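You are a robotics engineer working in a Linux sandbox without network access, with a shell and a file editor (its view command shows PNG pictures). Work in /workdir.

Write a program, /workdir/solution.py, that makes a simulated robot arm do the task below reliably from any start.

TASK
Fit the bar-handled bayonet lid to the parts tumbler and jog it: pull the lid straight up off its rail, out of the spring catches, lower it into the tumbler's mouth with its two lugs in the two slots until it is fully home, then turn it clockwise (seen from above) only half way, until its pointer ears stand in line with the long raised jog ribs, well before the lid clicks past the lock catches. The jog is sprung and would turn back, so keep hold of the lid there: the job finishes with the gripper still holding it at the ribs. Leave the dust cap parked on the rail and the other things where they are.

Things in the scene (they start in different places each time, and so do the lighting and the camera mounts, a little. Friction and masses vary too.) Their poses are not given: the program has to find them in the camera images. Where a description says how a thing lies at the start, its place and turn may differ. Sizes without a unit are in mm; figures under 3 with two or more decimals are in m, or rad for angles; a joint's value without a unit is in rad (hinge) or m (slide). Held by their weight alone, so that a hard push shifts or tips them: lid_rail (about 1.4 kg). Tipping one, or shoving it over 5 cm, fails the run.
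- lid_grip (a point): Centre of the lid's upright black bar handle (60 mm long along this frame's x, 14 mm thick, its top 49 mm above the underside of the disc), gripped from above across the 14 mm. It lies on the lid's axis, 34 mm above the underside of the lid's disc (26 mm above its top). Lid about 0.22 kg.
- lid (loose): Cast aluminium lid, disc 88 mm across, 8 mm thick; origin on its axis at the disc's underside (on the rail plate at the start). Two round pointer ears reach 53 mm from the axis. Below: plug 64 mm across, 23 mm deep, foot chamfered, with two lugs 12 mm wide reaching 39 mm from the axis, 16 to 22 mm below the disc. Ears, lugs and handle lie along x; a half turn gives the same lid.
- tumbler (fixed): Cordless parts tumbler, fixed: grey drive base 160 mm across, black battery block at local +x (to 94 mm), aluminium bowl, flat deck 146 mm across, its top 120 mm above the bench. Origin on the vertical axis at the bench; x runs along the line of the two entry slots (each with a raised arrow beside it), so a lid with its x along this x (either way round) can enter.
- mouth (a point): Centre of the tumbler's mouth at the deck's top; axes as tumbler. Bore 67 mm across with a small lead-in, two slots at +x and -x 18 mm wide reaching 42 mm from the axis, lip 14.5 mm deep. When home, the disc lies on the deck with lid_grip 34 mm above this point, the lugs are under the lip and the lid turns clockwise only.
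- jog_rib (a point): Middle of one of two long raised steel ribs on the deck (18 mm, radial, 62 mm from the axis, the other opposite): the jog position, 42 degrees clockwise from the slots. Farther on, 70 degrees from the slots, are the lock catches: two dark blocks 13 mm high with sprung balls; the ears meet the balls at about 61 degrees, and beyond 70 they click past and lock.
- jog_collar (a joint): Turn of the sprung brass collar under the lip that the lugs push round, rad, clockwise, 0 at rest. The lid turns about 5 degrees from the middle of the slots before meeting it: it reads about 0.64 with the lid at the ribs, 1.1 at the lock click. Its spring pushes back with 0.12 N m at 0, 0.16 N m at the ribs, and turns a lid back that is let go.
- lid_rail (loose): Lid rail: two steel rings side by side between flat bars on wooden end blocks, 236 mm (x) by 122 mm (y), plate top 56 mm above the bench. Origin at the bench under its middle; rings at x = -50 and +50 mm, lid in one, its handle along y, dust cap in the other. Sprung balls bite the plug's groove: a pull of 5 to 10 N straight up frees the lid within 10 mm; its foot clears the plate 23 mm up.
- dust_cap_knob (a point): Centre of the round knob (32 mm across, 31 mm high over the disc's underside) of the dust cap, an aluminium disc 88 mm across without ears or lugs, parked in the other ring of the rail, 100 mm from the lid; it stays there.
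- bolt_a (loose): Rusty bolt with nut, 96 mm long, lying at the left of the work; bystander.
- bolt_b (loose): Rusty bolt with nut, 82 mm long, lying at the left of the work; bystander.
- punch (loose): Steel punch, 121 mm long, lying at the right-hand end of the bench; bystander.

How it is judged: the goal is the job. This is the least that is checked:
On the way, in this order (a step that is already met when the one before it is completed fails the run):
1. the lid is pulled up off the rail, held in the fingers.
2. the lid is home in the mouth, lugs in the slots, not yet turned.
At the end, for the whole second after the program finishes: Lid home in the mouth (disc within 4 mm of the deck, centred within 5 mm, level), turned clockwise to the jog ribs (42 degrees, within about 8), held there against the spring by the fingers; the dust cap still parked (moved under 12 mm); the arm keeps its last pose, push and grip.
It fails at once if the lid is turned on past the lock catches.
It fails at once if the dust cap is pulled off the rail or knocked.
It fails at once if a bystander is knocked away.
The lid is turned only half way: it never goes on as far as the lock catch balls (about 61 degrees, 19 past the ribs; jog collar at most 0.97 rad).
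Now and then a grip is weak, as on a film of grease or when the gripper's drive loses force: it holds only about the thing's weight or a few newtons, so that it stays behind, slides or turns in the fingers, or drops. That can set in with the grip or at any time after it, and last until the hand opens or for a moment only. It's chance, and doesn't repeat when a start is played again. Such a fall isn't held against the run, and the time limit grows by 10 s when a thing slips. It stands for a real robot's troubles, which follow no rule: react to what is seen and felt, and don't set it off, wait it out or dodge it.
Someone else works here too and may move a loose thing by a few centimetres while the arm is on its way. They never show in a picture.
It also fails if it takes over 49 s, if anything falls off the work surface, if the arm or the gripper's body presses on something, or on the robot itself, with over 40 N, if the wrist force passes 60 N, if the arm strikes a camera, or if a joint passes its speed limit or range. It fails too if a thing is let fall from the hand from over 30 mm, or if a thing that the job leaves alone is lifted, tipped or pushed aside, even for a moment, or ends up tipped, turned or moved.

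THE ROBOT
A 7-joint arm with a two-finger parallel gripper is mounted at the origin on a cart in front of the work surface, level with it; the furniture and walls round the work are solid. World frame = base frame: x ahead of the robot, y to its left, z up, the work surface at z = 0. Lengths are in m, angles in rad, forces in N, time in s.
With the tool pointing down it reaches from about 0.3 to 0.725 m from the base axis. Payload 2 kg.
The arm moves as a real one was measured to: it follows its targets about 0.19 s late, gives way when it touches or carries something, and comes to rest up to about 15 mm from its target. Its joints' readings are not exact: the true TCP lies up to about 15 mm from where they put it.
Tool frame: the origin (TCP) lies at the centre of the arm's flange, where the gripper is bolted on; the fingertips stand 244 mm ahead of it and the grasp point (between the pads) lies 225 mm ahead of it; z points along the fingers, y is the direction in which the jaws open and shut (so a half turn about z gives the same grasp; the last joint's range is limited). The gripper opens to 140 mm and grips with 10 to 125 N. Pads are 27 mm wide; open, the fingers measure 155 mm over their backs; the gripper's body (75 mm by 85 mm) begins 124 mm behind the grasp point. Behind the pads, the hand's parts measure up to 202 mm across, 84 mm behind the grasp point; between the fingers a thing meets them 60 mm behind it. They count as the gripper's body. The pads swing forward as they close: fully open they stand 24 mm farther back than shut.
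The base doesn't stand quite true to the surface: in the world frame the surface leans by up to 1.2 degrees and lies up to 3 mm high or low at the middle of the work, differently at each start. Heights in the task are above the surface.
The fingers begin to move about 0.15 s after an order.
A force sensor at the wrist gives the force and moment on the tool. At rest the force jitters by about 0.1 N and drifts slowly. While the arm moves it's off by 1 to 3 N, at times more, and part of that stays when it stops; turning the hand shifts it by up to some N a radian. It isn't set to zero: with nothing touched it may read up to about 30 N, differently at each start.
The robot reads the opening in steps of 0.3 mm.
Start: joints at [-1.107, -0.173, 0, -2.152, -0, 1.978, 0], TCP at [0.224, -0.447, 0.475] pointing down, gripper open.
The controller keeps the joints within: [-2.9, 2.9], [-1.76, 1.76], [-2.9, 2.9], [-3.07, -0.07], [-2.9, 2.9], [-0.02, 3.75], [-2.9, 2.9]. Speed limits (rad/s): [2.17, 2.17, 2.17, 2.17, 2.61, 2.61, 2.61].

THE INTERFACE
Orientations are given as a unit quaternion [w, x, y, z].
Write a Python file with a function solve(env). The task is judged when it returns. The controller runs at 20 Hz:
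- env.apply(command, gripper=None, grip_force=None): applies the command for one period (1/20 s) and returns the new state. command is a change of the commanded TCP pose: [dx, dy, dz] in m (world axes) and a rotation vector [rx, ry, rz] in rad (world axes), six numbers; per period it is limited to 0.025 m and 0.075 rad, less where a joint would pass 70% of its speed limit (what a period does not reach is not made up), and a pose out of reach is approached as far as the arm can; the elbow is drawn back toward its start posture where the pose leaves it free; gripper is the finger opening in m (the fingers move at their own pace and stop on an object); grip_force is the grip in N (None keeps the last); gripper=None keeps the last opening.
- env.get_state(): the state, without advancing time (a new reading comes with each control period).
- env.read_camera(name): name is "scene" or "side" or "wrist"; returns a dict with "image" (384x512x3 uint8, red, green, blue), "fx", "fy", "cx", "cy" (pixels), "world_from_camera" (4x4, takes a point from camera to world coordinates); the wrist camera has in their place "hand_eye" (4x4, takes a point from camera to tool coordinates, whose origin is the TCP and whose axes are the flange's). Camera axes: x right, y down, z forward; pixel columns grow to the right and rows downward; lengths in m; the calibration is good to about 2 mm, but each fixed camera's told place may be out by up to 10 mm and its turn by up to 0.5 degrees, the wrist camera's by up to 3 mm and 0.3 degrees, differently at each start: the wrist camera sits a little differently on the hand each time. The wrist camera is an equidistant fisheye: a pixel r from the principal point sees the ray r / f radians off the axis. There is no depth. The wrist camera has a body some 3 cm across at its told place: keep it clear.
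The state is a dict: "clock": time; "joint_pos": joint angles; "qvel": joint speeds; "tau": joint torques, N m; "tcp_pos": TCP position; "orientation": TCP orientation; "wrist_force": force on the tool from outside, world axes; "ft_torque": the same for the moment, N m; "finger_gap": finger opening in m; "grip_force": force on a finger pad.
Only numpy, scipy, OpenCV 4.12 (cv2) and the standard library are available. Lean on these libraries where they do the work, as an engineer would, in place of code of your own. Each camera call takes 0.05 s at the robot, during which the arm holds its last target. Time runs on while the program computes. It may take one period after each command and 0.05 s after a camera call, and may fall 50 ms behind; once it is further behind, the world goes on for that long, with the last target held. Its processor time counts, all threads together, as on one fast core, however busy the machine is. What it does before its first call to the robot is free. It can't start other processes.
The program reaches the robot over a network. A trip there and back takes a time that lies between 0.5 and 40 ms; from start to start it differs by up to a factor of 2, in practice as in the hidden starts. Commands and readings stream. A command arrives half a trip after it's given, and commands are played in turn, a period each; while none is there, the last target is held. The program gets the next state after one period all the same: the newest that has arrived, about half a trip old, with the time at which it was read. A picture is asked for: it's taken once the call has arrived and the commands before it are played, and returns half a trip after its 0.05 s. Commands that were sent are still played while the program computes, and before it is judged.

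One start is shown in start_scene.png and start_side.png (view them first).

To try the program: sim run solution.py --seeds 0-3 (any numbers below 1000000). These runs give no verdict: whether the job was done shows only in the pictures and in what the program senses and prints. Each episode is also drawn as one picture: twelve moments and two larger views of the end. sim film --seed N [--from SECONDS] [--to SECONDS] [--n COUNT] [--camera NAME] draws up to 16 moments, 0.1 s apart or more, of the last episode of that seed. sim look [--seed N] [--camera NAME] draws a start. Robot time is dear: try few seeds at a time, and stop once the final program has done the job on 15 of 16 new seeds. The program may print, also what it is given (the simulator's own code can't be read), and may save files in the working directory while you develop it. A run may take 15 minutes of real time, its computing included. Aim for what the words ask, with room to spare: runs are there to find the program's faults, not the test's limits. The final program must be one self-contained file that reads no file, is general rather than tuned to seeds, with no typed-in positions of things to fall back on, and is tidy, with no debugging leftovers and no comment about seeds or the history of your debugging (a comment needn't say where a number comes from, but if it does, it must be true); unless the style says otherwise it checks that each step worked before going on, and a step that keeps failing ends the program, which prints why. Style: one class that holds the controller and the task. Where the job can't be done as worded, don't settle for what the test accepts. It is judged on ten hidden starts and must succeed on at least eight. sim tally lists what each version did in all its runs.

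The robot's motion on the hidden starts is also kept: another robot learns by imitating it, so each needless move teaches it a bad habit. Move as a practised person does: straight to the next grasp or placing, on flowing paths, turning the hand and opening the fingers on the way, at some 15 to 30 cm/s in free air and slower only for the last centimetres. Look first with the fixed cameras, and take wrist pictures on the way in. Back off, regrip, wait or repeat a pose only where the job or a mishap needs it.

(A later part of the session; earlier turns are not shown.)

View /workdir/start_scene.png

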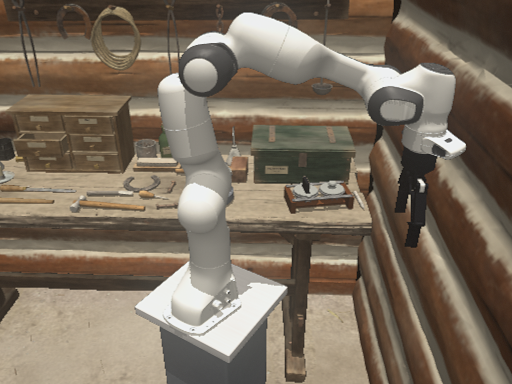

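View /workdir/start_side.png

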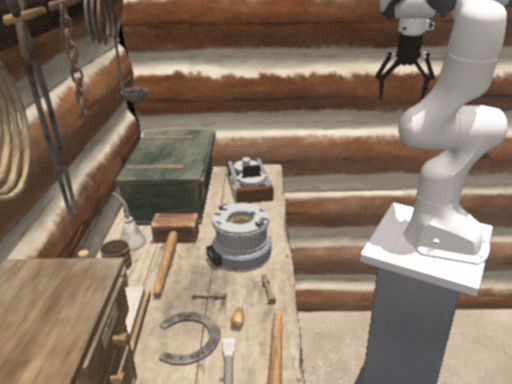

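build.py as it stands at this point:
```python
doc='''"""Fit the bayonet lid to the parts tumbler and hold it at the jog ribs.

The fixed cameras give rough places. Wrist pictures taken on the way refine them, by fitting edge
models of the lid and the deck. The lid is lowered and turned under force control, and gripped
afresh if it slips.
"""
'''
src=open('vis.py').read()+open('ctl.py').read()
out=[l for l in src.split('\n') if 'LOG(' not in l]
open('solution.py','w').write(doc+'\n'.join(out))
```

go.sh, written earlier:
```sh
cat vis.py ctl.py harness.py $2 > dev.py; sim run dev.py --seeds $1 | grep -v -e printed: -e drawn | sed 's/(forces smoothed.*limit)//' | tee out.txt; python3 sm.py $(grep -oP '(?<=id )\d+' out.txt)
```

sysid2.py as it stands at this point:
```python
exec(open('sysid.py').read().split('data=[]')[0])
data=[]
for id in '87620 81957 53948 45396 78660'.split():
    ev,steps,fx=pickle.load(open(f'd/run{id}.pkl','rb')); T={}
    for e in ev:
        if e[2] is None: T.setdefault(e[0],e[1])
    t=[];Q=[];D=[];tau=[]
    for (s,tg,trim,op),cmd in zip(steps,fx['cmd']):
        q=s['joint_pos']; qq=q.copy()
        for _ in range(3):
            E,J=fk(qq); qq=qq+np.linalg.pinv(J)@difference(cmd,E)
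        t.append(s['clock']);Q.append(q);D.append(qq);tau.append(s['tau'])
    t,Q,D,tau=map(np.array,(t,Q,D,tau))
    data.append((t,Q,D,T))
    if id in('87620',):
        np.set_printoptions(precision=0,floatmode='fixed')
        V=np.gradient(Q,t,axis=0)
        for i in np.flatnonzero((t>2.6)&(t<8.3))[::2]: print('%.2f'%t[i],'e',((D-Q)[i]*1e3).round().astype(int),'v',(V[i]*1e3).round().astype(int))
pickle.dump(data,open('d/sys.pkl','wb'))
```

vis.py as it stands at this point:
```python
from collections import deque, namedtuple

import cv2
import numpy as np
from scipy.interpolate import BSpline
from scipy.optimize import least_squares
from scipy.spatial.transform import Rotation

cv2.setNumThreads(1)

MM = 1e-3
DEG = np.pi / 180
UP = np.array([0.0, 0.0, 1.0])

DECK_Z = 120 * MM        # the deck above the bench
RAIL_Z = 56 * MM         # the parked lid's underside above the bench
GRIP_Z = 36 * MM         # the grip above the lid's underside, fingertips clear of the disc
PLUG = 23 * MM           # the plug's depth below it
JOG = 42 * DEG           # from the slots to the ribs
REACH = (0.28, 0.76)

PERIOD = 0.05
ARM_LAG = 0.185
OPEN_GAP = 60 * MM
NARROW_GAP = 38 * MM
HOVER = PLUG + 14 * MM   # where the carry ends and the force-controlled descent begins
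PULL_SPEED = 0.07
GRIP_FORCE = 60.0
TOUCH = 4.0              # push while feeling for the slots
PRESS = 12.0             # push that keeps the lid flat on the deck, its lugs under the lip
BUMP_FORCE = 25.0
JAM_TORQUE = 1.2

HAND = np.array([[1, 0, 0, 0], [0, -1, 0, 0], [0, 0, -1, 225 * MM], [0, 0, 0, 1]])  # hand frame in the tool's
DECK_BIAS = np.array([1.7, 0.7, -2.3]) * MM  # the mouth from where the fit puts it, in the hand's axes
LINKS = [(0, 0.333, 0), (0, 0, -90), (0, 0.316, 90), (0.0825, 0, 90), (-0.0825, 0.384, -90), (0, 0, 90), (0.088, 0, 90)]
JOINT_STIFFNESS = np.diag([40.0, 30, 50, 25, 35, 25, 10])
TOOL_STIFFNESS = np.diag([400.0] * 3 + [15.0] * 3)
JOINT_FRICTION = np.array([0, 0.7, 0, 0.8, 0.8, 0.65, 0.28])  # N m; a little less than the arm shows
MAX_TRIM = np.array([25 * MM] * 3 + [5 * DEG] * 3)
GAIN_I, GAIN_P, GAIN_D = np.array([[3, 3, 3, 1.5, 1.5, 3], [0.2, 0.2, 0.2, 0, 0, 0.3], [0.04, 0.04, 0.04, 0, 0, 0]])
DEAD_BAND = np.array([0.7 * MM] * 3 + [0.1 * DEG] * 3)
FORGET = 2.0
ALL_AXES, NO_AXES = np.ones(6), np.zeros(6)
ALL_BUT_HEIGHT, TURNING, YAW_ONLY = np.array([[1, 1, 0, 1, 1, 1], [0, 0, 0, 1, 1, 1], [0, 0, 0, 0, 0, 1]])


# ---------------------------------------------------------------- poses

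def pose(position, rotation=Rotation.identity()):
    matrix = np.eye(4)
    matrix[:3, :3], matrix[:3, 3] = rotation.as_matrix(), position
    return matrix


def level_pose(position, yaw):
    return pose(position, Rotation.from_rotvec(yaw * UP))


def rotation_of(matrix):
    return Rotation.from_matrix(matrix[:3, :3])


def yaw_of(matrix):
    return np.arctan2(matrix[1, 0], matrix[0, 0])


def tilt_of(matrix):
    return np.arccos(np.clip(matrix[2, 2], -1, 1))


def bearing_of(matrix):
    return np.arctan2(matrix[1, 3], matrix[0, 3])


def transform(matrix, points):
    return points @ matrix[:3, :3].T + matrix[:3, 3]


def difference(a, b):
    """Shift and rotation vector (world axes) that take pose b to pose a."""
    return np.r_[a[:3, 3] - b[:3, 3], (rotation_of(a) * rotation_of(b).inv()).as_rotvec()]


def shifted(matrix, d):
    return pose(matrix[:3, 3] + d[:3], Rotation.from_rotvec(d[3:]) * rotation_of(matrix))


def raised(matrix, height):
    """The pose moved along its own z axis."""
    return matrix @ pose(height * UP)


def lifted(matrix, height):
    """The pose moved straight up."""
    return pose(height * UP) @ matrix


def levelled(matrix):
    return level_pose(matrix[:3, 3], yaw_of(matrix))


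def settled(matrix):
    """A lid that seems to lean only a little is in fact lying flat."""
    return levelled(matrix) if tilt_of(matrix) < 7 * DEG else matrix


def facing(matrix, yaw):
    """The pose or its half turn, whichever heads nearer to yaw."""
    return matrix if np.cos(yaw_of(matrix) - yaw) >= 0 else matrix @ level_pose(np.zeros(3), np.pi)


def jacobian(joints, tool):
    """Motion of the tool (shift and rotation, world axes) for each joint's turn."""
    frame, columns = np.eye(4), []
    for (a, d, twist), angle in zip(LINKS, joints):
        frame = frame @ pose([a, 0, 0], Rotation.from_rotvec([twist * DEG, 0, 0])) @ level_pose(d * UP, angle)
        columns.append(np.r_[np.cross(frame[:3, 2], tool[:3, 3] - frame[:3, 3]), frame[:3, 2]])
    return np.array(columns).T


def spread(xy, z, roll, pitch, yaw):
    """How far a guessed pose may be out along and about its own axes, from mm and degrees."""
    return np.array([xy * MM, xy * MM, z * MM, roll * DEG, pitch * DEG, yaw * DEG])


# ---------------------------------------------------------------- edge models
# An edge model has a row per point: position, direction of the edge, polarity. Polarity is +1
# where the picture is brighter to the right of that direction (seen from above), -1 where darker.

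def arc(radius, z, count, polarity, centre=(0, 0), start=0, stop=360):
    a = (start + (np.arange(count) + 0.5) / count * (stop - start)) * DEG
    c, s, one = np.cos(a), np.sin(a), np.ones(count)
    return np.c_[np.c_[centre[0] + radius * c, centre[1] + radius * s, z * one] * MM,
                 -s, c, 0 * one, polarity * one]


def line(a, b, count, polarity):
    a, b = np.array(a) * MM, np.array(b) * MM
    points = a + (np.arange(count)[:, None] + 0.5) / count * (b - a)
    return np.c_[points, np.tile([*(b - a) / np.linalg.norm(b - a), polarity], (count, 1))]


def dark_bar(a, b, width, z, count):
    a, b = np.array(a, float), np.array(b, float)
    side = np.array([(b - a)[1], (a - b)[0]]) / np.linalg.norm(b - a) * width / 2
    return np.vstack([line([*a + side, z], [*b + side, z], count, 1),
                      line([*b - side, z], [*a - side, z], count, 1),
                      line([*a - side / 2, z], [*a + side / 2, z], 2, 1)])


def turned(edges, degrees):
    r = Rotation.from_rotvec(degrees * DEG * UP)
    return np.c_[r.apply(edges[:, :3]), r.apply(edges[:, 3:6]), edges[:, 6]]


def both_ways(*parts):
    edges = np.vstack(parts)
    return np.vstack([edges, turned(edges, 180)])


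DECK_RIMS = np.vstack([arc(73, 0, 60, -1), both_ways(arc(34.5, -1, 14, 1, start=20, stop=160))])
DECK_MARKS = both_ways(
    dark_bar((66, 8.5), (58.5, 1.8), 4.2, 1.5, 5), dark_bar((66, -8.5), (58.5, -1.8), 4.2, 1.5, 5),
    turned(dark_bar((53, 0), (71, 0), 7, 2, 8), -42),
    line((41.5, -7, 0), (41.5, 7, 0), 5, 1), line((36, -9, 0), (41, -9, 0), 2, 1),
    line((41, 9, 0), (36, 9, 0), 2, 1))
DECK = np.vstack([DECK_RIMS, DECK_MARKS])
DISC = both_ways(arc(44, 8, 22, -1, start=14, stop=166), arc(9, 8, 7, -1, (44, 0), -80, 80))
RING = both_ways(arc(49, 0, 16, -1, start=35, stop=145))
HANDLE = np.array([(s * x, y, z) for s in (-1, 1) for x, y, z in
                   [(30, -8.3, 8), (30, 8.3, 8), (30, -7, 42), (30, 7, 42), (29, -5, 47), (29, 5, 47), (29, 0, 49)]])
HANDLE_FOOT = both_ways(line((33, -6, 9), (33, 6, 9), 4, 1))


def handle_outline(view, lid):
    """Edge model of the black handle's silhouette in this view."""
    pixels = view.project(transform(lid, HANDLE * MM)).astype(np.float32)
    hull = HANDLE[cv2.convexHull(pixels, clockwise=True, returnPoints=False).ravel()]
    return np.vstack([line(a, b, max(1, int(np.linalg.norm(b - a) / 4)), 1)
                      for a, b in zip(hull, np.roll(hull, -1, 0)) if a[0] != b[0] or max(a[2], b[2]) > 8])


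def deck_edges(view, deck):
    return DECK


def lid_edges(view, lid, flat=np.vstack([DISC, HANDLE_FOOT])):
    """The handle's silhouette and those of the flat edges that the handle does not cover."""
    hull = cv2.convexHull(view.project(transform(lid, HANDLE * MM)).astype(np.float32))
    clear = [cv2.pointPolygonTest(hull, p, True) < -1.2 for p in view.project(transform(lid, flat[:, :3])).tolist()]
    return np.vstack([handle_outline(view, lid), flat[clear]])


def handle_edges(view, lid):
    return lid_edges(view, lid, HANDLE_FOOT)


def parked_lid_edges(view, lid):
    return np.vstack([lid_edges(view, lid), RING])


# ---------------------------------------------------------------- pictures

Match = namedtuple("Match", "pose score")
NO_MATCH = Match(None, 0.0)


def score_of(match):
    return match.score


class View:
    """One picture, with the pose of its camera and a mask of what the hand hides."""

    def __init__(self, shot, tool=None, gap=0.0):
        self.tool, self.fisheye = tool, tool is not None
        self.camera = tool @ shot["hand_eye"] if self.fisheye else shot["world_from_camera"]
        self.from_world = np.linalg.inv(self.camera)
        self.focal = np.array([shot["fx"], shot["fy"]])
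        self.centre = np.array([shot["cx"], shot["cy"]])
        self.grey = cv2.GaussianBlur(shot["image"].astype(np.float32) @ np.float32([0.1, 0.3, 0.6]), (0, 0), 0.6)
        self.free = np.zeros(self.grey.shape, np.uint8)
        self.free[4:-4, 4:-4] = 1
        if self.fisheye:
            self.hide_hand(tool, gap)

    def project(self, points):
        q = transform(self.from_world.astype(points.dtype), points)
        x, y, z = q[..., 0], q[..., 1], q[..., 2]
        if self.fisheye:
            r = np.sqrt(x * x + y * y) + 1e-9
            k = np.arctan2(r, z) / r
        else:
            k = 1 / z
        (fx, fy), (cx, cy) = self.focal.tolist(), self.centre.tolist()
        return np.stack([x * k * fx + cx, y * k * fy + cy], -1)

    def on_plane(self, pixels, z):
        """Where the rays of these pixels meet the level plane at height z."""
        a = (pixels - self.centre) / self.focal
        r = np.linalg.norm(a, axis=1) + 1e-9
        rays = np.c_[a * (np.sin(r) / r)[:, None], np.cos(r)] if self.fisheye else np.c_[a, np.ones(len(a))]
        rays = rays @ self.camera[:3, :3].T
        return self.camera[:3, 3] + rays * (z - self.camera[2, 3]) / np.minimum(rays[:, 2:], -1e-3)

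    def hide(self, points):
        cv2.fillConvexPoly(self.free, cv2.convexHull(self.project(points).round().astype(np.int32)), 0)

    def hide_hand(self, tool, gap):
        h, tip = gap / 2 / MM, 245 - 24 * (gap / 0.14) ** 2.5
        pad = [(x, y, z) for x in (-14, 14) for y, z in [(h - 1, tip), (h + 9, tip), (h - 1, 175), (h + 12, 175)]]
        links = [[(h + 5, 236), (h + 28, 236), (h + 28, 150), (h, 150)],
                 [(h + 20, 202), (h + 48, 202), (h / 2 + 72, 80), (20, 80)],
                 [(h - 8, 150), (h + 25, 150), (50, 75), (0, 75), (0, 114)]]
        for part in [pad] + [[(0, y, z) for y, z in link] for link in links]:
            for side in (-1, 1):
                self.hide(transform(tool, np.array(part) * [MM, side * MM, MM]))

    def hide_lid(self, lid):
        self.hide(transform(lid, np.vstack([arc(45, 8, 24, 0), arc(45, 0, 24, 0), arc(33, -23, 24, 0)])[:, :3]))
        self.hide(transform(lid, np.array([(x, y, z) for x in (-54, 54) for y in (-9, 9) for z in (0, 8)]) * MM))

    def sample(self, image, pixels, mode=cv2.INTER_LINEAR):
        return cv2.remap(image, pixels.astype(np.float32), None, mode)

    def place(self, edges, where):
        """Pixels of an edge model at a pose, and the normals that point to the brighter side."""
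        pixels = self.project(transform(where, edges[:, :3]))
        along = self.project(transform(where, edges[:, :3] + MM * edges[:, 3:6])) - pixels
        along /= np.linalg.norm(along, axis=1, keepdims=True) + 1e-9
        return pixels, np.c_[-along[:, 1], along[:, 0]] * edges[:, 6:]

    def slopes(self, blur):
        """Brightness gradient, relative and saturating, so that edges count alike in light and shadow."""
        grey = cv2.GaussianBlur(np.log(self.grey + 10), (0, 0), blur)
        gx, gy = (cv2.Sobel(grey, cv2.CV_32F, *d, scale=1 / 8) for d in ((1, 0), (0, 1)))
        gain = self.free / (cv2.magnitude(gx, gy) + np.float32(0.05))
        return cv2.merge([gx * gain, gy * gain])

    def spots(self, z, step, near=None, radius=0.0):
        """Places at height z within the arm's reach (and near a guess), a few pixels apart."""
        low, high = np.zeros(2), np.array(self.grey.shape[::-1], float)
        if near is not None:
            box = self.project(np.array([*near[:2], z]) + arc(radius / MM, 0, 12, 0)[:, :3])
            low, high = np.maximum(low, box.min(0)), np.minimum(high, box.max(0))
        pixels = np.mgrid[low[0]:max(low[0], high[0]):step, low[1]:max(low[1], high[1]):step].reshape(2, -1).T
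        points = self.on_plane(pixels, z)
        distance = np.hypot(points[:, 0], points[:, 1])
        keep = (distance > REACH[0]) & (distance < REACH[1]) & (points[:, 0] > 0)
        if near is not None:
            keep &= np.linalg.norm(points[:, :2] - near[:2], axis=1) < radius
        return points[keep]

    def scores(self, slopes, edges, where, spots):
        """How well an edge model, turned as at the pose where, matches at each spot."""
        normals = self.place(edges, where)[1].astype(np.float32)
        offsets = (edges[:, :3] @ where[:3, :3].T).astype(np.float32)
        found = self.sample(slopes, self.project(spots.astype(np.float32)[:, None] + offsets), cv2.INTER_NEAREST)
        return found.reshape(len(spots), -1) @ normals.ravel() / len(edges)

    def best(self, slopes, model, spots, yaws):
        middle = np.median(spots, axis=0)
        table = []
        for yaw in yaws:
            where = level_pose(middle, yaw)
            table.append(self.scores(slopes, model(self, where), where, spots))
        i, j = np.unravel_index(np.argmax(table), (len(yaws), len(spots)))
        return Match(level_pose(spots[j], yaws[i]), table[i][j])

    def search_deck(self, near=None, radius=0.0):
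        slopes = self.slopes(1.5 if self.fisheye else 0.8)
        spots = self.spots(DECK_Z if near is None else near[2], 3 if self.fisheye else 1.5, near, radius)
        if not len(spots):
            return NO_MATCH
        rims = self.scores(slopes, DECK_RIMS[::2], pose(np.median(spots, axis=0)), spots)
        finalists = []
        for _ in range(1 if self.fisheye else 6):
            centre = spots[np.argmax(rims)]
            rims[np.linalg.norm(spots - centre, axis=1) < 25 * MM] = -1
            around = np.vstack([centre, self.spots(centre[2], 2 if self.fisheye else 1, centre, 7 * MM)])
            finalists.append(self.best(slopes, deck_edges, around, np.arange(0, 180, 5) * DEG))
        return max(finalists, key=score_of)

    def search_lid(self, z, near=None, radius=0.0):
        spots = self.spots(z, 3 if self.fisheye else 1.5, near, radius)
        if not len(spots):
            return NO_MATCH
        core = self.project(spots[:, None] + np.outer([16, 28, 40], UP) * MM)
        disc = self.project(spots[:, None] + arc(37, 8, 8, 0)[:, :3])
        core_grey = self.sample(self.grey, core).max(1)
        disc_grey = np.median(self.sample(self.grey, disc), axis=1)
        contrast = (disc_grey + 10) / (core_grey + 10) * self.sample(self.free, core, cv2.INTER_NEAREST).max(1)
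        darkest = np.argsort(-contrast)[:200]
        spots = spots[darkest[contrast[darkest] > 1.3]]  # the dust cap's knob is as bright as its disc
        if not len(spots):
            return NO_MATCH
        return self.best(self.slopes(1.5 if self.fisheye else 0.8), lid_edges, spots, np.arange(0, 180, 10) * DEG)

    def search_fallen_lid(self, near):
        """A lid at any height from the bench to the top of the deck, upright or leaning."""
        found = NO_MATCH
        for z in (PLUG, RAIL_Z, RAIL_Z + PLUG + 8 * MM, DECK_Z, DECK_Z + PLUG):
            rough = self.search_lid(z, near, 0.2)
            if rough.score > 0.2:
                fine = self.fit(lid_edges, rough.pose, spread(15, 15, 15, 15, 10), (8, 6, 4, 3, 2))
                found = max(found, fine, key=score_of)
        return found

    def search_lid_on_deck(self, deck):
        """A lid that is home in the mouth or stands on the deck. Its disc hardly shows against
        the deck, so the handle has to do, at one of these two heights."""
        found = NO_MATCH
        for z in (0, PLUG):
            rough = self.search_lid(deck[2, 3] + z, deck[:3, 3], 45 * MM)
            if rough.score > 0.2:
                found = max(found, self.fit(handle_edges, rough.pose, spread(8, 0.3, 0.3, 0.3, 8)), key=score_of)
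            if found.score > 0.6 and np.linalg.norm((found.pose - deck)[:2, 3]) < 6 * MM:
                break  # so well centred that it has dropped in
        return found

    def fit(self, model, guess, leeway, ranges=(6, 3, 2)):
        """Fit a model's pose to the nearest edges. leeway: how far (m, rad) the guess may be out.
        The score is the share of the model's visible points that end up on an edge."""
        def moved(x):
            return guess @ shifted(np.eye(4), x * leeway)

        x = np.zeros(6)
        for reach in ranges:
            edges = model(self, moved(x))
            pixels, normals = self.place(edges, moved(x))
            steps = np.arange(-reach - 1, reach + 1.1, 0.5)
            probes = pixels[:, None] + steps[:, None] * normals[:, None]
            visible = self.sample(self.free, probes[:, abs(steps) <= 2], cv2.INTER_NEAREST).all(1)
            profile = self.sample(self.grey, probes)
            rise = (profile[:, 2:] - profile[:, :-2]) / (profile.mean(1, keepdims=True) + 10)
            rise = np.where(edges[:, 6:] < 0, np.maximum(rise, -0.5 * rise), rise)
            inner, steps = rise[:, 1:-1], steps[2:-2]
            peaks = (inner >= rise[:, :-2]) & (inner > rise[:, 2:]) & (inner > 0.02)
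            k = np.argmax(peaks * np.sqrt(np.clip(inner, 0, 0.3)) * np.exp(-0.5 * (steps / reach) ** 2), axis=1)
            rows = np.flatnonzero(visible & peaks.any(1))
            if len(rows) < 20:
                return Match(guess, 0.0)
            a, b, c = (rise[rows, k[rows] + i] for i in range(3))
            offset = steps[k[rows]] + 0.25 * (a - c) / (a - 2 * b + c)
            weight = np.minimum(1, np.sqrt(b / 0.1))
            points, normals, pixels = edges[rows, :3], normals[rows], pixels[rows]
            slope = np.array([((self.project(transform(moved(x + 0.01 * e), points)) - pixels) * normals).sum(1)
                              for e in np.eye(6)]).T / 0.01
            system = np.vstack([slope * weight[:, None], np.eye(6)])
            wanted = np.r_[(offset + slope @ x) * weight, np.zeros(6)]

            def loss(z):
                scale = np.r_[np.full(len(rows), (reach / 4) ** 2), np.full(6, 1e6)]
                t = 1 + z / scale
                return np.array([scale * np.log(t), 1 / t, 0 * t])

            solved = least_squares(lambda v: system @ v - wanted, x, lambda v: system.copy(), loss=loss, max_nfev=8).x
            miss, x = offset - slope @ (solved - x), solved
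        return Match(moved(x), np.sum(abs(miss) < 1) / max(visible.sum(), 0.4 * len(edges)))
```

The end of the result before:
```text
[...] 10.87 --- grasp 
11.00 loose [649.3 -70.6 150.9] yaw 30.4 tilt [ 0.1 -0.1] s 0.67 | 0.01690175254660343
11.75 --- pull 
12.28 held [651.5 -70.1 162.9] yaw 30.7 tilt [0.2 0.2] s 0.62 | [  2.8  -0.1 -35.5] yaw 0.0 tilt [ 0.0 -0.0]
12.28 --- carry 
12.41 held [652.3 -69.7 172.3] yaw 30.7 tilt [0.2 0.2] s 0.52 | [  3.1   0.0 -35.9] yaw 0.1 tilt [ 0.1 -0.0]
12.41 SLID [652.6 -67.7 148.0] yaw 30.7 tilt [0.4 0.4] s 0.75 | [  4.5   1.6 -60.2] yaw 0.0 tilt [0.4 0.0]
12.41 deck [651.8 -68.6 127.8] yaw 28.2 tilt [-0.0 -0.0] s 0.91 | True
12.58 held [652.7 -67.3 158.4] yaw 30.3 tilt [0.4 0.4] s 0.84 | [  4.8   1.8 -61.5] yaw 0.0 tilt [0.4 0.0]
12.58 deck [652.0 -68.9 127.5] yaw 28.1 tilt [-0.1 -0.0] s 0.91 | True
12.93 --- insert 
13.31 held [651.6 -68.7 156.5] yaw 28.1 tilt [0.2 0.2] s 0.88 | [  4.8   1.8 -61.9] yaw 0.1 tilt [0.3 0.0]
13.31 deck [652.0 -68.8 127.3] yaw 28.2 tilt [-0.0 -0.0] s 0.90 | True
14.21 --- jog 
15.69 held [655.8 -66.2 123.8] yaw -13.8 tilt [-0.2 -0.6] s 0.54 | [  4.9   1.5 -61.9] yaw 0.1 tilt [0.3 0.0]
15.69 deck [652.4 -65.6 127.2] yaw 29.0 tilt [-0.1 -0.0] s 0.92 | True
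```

```bash
cd /workdir && cat > t4.py <<'E'
import pickle,sys
exec(open('vis.py').read())
for id in sys.argv[1:]:
    ev,steps,fx=pickle.load(open(f'd/run{id}.pkl','rb'))
    deck=None
    for e in ev:
        if e[0]=='deck': deck=levelled(e[5][0]); deck[:3,3]+=(e[2][1]@HAND)[:3,:3]@DECK_BIAS
        if e[0]=='fallen':
            v=View(*e[2]); print('deck',deck[:3,3]*1e3)
            for z in (0,PLUG):
                r=v.search_lid(deck[2,3]+z,deck[:3,3],.045)
                f=v.fit(handle_edges,r.pose,spread(8,.3,.3,.3,8)); g=v.fit(lid_edges,f.pose,spread(3,.3,.3,.3,3))
                print(z,r.score,r.pose[:3,3]*1e3,f.score,f.pose[:3,3]*1e3,g.score)
            f=v.fit(handle_edges,deck,spread(3,.3,.3,.3,4)); print('direct',f.score,f.pose[:3,3]*1e3)
            f=v.fit(lid_edges,deck,spread(3,.3,.3,.3,4)); print('direct',f.score,f.pose[:3,3]*1e3)
            cv2.imwrite('v.png',cv2.resize(e[2][0]['image'][...,::-1],None,fx=2,fy=2))
E
python3 t4.py 00844 43022
```

View /workdir/v.png

```text
deck [474.57115721 357.80688587 117.19137245]
0 0.36975718 [472.58320066 359.5578393  117.19137245] 0.6666666666666666 [471.49723455 358.70300365 117.17432591] 0.5408163265306123
0.023 0.323424 [470.39564893 356.27021416 140.19137245] 0.7222222222222222 [470.91313866 356.02132485 140.18430924] 0.5684210526315789
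direct 0.6111111111111112 [472.32196973 357.97129848 117.18953756]
direct 0.5204081632653061 [472.54267203 358.11142802 117.1566026 ]
deck [653.42134596 -65.94542298 127.97223879]
0 0.398585 [654.08905504 -64.06189404 127.97223879] 0.5740740740740741 [651.85212082 -65.40271075 127.96513779] 0.6262626262626263
0.023 0.31300995 [653.67437939 -65.491491   150.97223879] 0.7037037037037037 [653.30807465 -66.20563525 150.95397041] 0.5894736842105263
direct 0.7222222222222222 [652.01388309 -65.50618617 127.97990449]
direct 0.6262626262626263 [652.97266502 -64.90247795 127.97446834]
```

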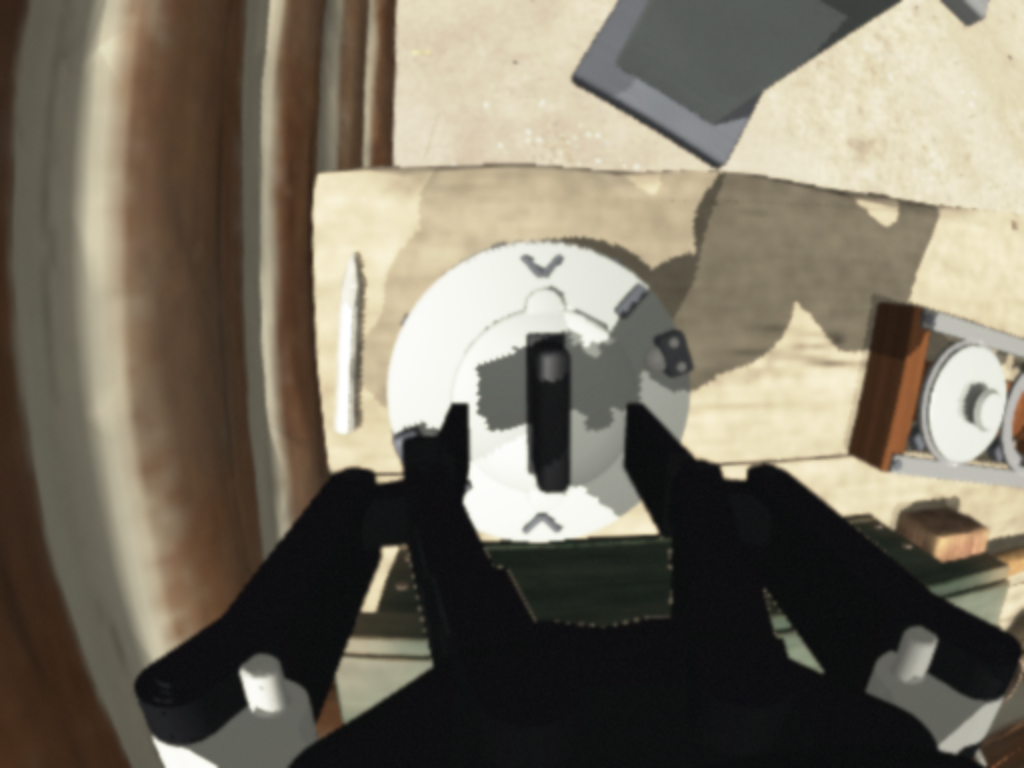

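```bash
cd /workdir && python3 - <<'E'
s=open('vis.py').read()
s=s.replace("""            if found.score > 0.6 and np.linalg.norm((found.pose - deck)[:2, 3]) < 6 * MM:
                break  # so well centred that it has dropped in
""","""        if found.score > 0:
            lid = facing(np.linalg.inv(deck) @ found.pose, 0)
            if np.linalg.norm(lid[:2, 3]) < 5 * MM and abs(yaw_of(lid)) < 8 * DEG:
                found.pose[2, 3] = deck[2, 3]  # so well lined up that it has dropped in
""")
open('vis.py','w').write(s)
E
python3 build.py; bash go.sh 31 fault3.py; python3 an.py 43022 | tail -9
```

```text
seed 31: ran (13.25 s, 0.48 s of it while the program computed)
  peaks : {'wrist_N': 14.06, 'joint_speed': 0.4}
    Trying again: injected
    The lid is home and held 42 degrees from the slots.
    id 43022 end 11.9
1 run
43022 t pull 10.0 carry 5.5 ins 10.0 jog 10.4 end 11.8 | hover err 1.7 entry err -1.0 Fz at entry -1.0 Mz 0.48 final [ 2.6 -1.8 -0.5] -41.8 inhand z -36 min lid s 0.78 deck s 0.83 slid 2 weak [6.4, 8.4]
9.16 loose [652.7 -66.9 128.6] yaw 29.6 tilt [-0.1  0.1] s 0.72 | 0.038480975012869165
9.33 loose [652.6 -66.7 128.6] yaw 29.6 tilt [-0.1  0.1] s 0.72 | 0.02807733129132948
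9.98 --- pull 
9.98 --- insert 
10.12 held [653.9 -65.5 128.2] yaw 29.8 tilt [0.1 0.1] s 0.69 | [  1.8   1.7 -35.5] yaw 0.0 tilt [ 0.0 -0.0]
10.12 deck [651.4 -67.3 127.0] yaw 28.5 tilt [-0.1 -0.1] s 0.83 | True
10.37 --- jog 
11.89 held [655.6 -65.5 125.6] yaw -13.2 tilt [-0.4 -0.3] s 0.63 | [  1.9   1.6 -36.0] yaw 0.0 tilt [ 0.0 -0.0]
11.89 deck [652.4 -65.2 126.1] yaw 28.8 tilt [-0.1 -0.1] s 0.89 | True
```

```bash
cd /workdir && grep -n -i -e 'LOG' -e seed -e 'open(' solution.py; sim run solution.py --seeds 100-103; sim run solution.py --seeds 104-107; ls -t pics | head
```

```text
282:        grey = cv2.GaussianBlur(np.log(self.grey + 10), (0, 0), blur)
404:                return np.array([scale * np.log(t), 1 / t, 0 * t])
seed 100: ran (11.73 s, 0.2 s of it while the program computed)
  peaks (forces smoothed over 0.04 s; joint_speed as a share of its limit): {'wrist_N': 12.16, 'joint_speed': 0.35}
  printed:
    The lid is home and held 42 degrees from the slots.
seed 101: ran (11.66 s, 0.16 s of it while the program computed)
  peaks (forces smoothed over 0.04 s; joint_speed as a share of its limit): {'wrist_N': 12.81, 'joint_speed': 0.34}
  printed:
    The lid is home and held 42 degrees from the slots.
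seed 102: ran (12.1 s, 0.2 s of it while the program computed)
  peaks (forces smoothed over 0.04 s; joint_speed as a share of its limit): {'wrist_N': 12.31, 'joint_speed': 0.35}
  printed:
    The lid slips during the pull: gripping it again.
    The lid is home and held 42 degrees from the slots.
seed 103: ran (11.17 s, 0.19 s of it while the program computed)
  peaks (forces smoothed over 0.04 s; joint_speed as a share of its limit): {'wrist_N': 12.96, 'joint_speed': 0.34}
  printed:
    The lid is home and held 42 degrees from the slots.
seed 100 drawn, picture: /workdir/pics/film_64_100.png
seed 101 drawn, picture: /workdir/pics/film_64_101.png
seed 102 drawn, picture: /workdir/pics/film_64_102.png
seed 103 drawn, picture: /workdir/pics/film_64_103.png
4 run
seed 104: ran (11.1 s, 0.2 s of it while the program computed)
  peaks (forces smoothed over 0.04 s; joint_speed as a share of its limit): {'wrist_N': 12.34, 'joint_speed': 0.34}
  printed:
    The lid is home and held 43 degrees from the slots.
seed 105: ran (10.85 s, 0.2 s of it while the program computed)
  peaks (forces smoothed over 0.04 s; joint_speed as a share of its limit): {'wrist_N': 13.5, 'joint_speed': 0.35}
  printed:
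    The lid is home and held 42 degrees from the slots.
seed 106: ran (11.77 s, 0.19 s of it while the program computed)
  peaks (forces smoothed over 0.04 s; joint_speed as a share of its limit): {'wrist_N': 12.09, 'joint_speed': 0.34}
  printed:
    The lid is home and held 42 degrees from the slots.
seed 107: ran (11.02 s, 0.2 s of it while the program computed)
  peaks (forces smoothed over 0.04 s; joint_speed as a share of its limit): {'wrist_N': 11.4, 'joint_speed': 0.34}
  printed:
    The lid is home and held 42 degrees from the slots.
seed 104 drawn, picture: /workdir/pics/film_68_104.png
seed 105 drawn, picture: /workdir/pics/film_68_105.png
seed 106 drawn, picture: /workdir/pics/film_68_106.png
seed 107 drawn, picture: /workdir/pics/film_68_107.png
4 run
film_68_107.png
film_68_106.png
film_68_105.png
film_68_104.png
film_64_103.png
film_64_102.png
film_64_101.png
film_64_100.png
film_60_31.png
film_59_31.png
```

View /workdir/pics/film_64_102.png

```bash
cd /workdir && sim run solution.py --seeds 108-111; sim run solution.py --seeds 112-115
```

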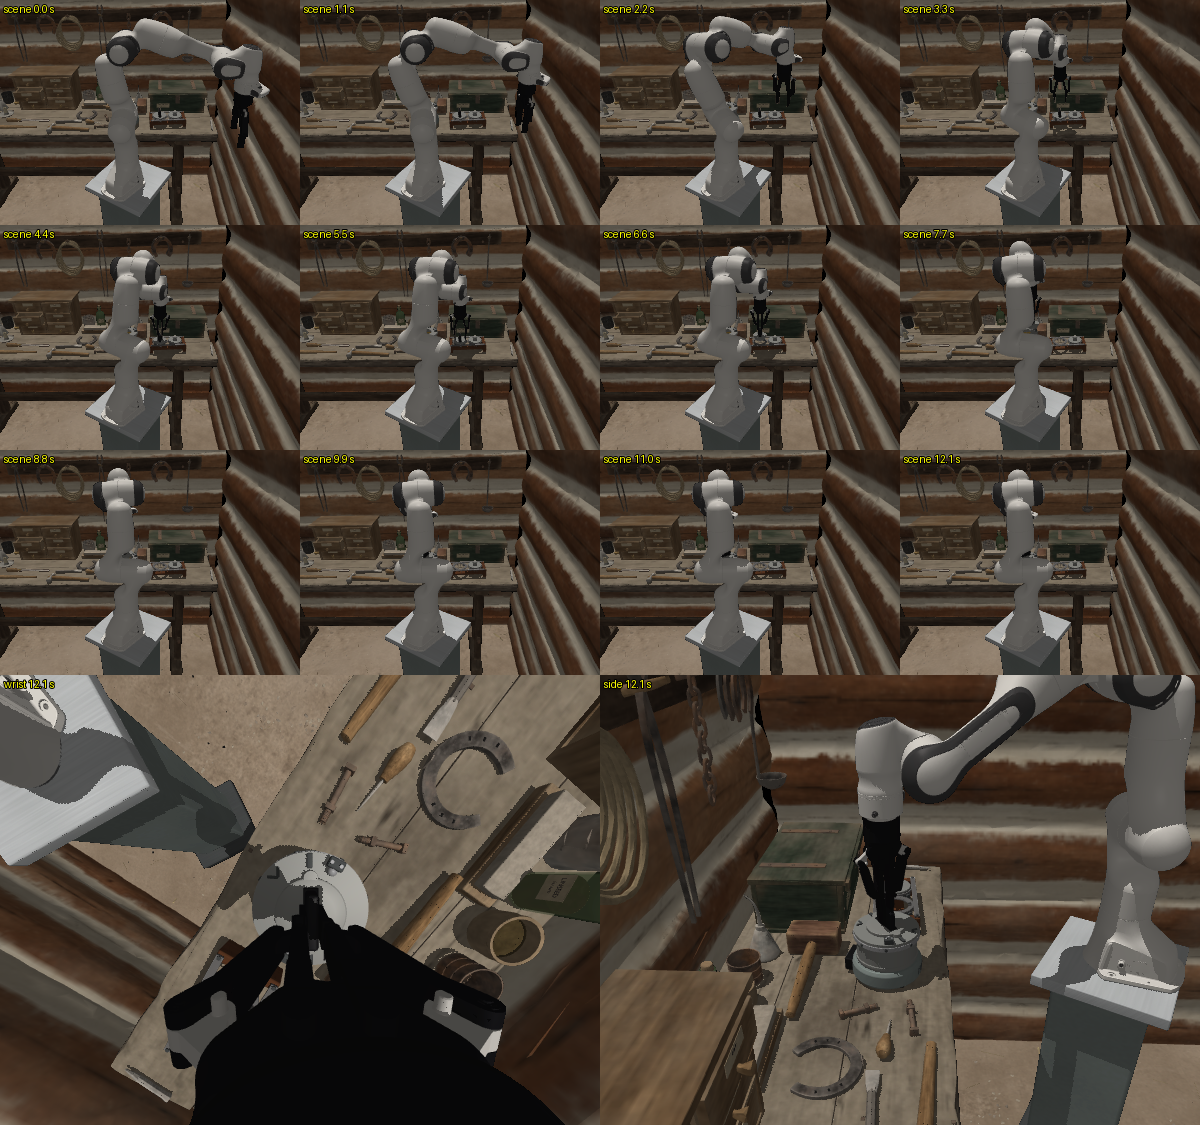

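```text
seed 108: ran (10.91 s, 0.2 s of it while the program computed)
  peaks (forces smoothed over 0.04 s; joint_speed as a share of its limit): {'wrist_N': 12.84, 'joint_speed': 0.35}
  printed:
    The lid is home and held 42 degrees from the slots.
seed 109: ran (11.16 s, 0.17 s of it while the program computed)
  peaks (forces smoothed over 0.04 s; joint_speed as a share of its limit): {'wrist_N': 13.03, 'joint_speed': 0.35}
  printed:
    The lid is home and held 42 degrees from the slots.
seed 110: ran (11.22 s, 0.16 s of it while the program computed)
  peaks (forces smoothed over 0.04 s; joint_speed as a share of its limit): {'wrist_N': 13.3, 'joint_speed': 0.34}
  printed:
    The lid is home and held 42 degrees from the slots.
seed 111: ran (10.87 s, 0.2 s of it while the program computed)
  peaks (forces smoothed over 0.04 s; joint_speed as a share of its limit): {'wrist_N': 11.94, 'joint_speed': 0.35}
  printed:
    The lid is home and held 42 degrees from the slots.
seed 108 drawn, picture: /workdir/pics/film_72_108.png
seed 109 drawn, picture: /workdir/pics/film_72_109.png
seed 110 drawn, picture: /workdir/pics/film_72_110.png
seed 111 drawn, picture: /workdir/pics/film_72_111.png
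4 run
seed 112: ran (10.67 s, 0.18 s of it while the program computed)
  peaks (forces smoothed over 0.04 s; joint_speed as a share of its limit): {'wrist_N': 12.65, 'joint_speed': 0.35}
  printed:
    The lid is home and held 42 degrees from the slots.
seed 113: ran (10.43 s, 0.2 s of it while the program computed)
  peaks (forces smoothed over 0.04 s; joint_speed as a share of its limit): {'wrist_N': 12.06, 'joint_speed': 0.35}
  printed:
    The lid is home and held 42 degrees from the slots.
seed 114: ran (12.47 s, 0.19 s of it while the program computed)
  peaks (forces smoothed over 0.04 s; joint_speed as a share of its limit): {'wrist_N': 14.17, 'joint_speed': 0.35}
  printed:
    The lid is home and held 43 degrees from the slots.
seed 115: ran (11.95 s, 0.17 s of it while the program computed)
  peaks (forces smoothed over 0.04 s; joint_speed as a share of its limit): {'wrist_N': 11.82, 'joint_speed': 0.36}
  printed:
    The lid is home and held 42 degrees from the slots.
seed 112 drawn, picture: /workdir/pics/film_76_112.png
seed 113 drawn, picture: /workdir/pics/film_76_113.png
seed 114 drawn, picture: /workdir/pics/film_76_114.png
seed 115 drawn, picture: /workdir/pics/film_76_115.png
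4 run
```

```bash
cd /workdir && python3 - <<'E'
import cv2,glob,numpy as np
W,S=[],[]
for s in range(100,116):
    im=cv2.imread(glob.glob(f'pics/film_*_{s}.png')[0])
    w=cv2.resize(im[830:960,235:385],None,fx=2.4,fy=2.4,interpolation=cv2.INTER_CUBIC); cv2.putText(w,str(s),(4,20),0,.7,(0,255,255),2); W.append(w)
    a=cv2.resize(im[450:675,900:1200][60:170,60:240],None,fx=2,fy=2); b=im[800:1070,720:1080].copy(); cv2.putText(b,str(s),(4,20),0,.7,(0,255,255),2); S.append(np.vstack([b,a]))
g=lambda L:np.vstack([np.hstack(L[i:i+4]) for i in range(0,16,4)])
cv2.imwrite('v.png',g(W)); cv2.imwrite('w.png',g(S))
E
sim tally | tail -15
```

View /workdir/v.png

View /workdir/w.png

```text
versions 1-15: 39 runs
version 16, dev.py: 3 runs, on seeds 18,20-21; peak wrist force 15 N, highest fall 0 mm, largest shift of a thing to be left alone 0 mm
version 17, dev.py: 1 runs, on seeds 17; peak wrist force 14 N, highest fall 11 mm, largest shift of a thing to be left alone 0 mm
version 18, dev.py: 1 runs, on seeds 14; peak wrist force 14 N, highest fall 128 mm, largest shift of a thing to be left alone 0 mm
version 19, dev.py: 1 runs, on seeds 23; peak wrist force 10 N, highest fall 65 mm, largest shift of a thing to be left alone 0 mm
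version 20, dev.py: 6 runs, on seeds 24-29; peak wrist force 14 N, highest fall 0 mm, largest shift of a thing to be left alone 3 mm
version 21, dev.py: 2 runs, on seeds 30-31; peak wrist force 29 N, highest fall 12 mm, largest shift of a thing to be left alone 1 mm
version 22, dev.py: 2 runs, on seeds 30-31; peak wrist force 14 N, highest fall 16 mm, largest shift of a thing to be left alone 1 mm
version 23, dev.py: 1 runs, on seeds 32; peak wrist force 14 N, highest fall 0 mm, largest shift of a thing to be left alone 1 mm
version 24, dev.py: 2 runs, on seeds 30-31; peak wrist force 14 N, highest fall 16 mm, largest shift of a thing to be left alone 1 mm
version 25, dev.py: 1 runs, on seeds 31; peak wrist force 11 N, highest fall 16 mm, largest shift of a thing to be left alone 0 mm
version 26, dev.py: 1 runs, on seeds 31; peak wrist force 14 N, highest fall 16 mm, largest shift of a thing to be left alone 0 mm
version 27, solution.py as it stands: 16 runs, on seeds 100-115; peak wrist force 14 N, highest fall 0 mm, largest shift of a thing to be left alone 1 mm
```

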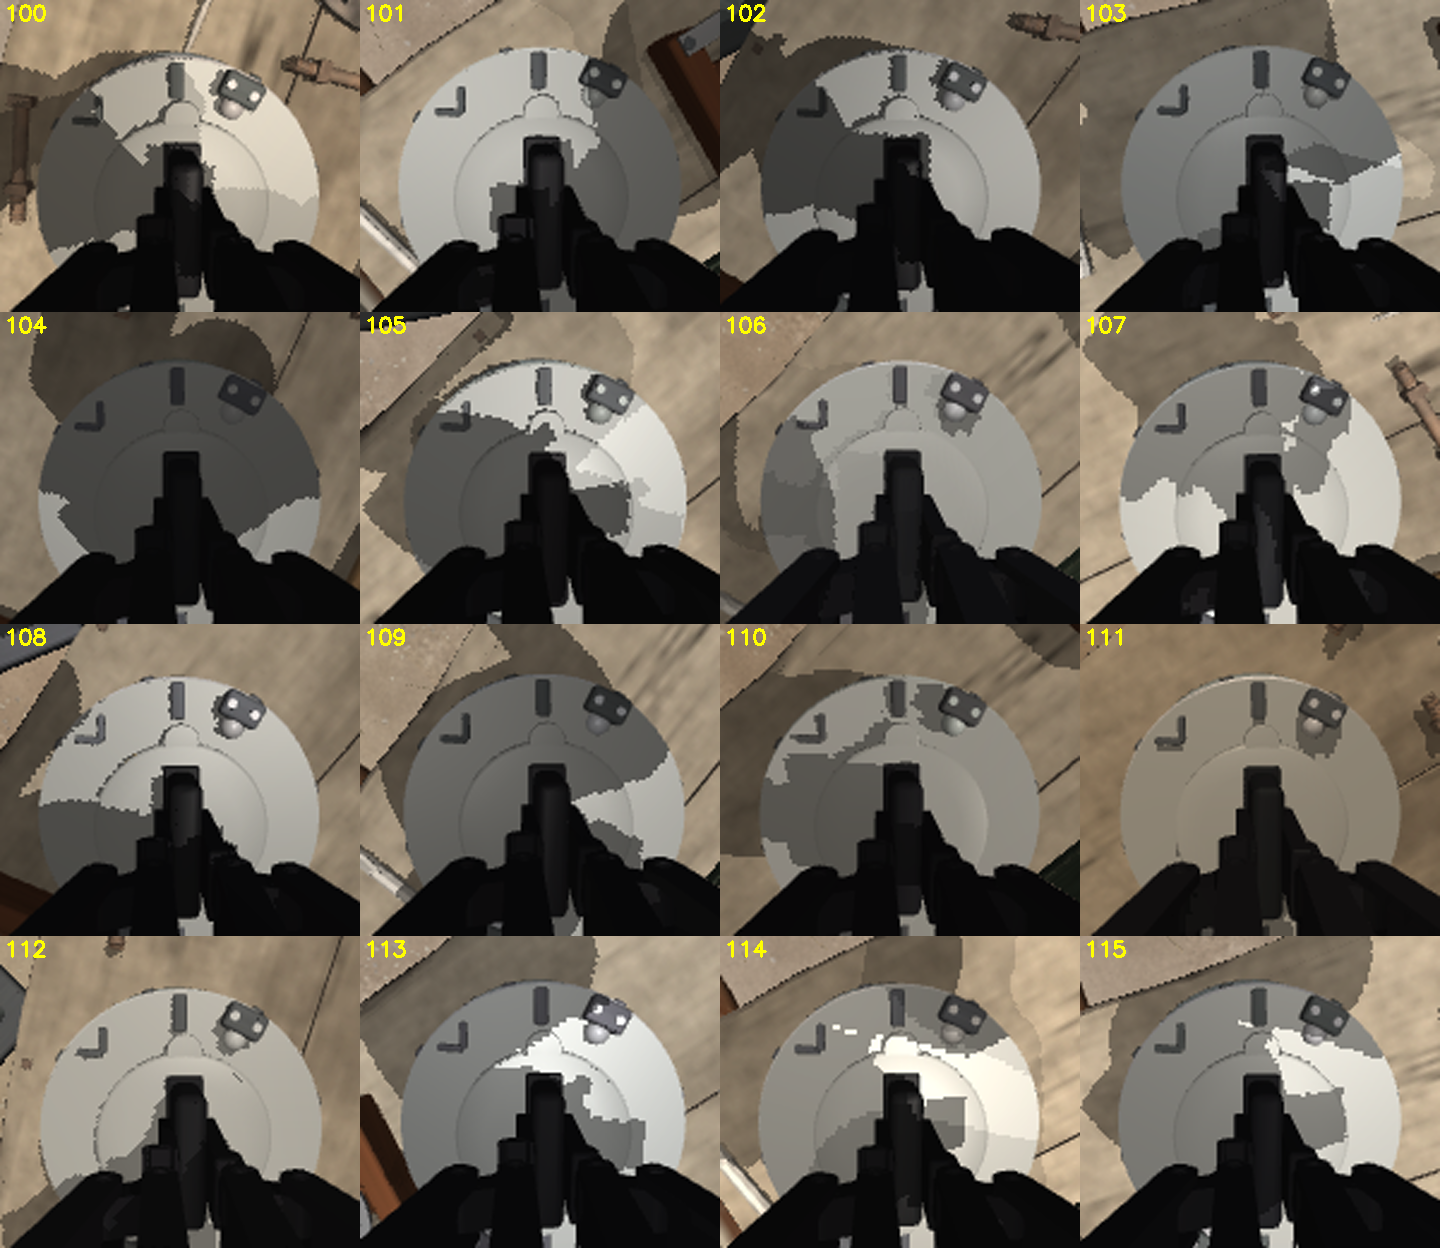

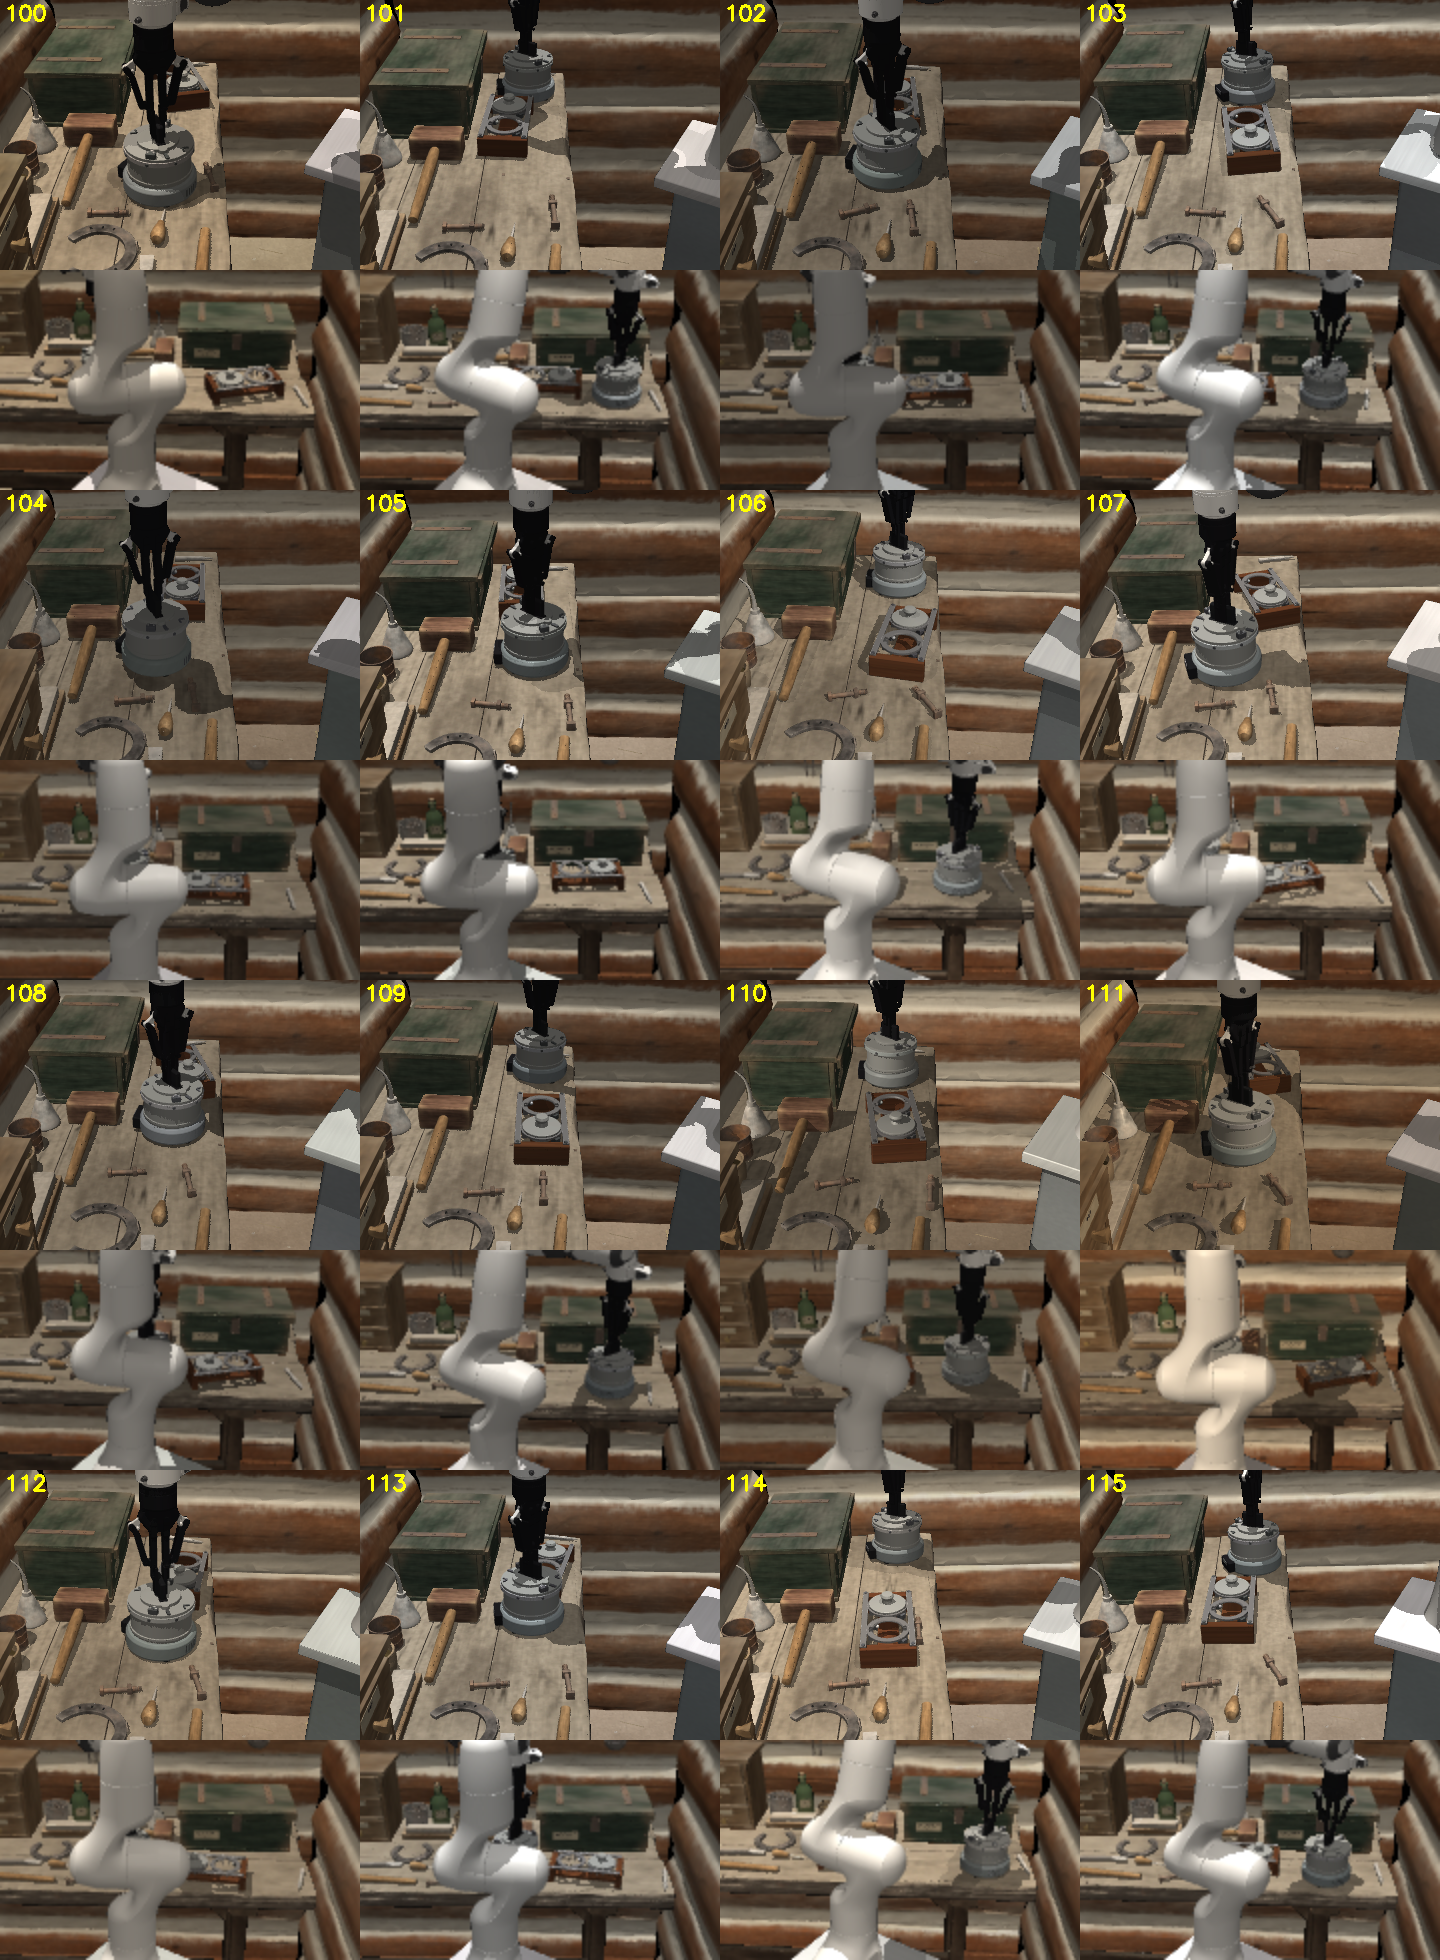

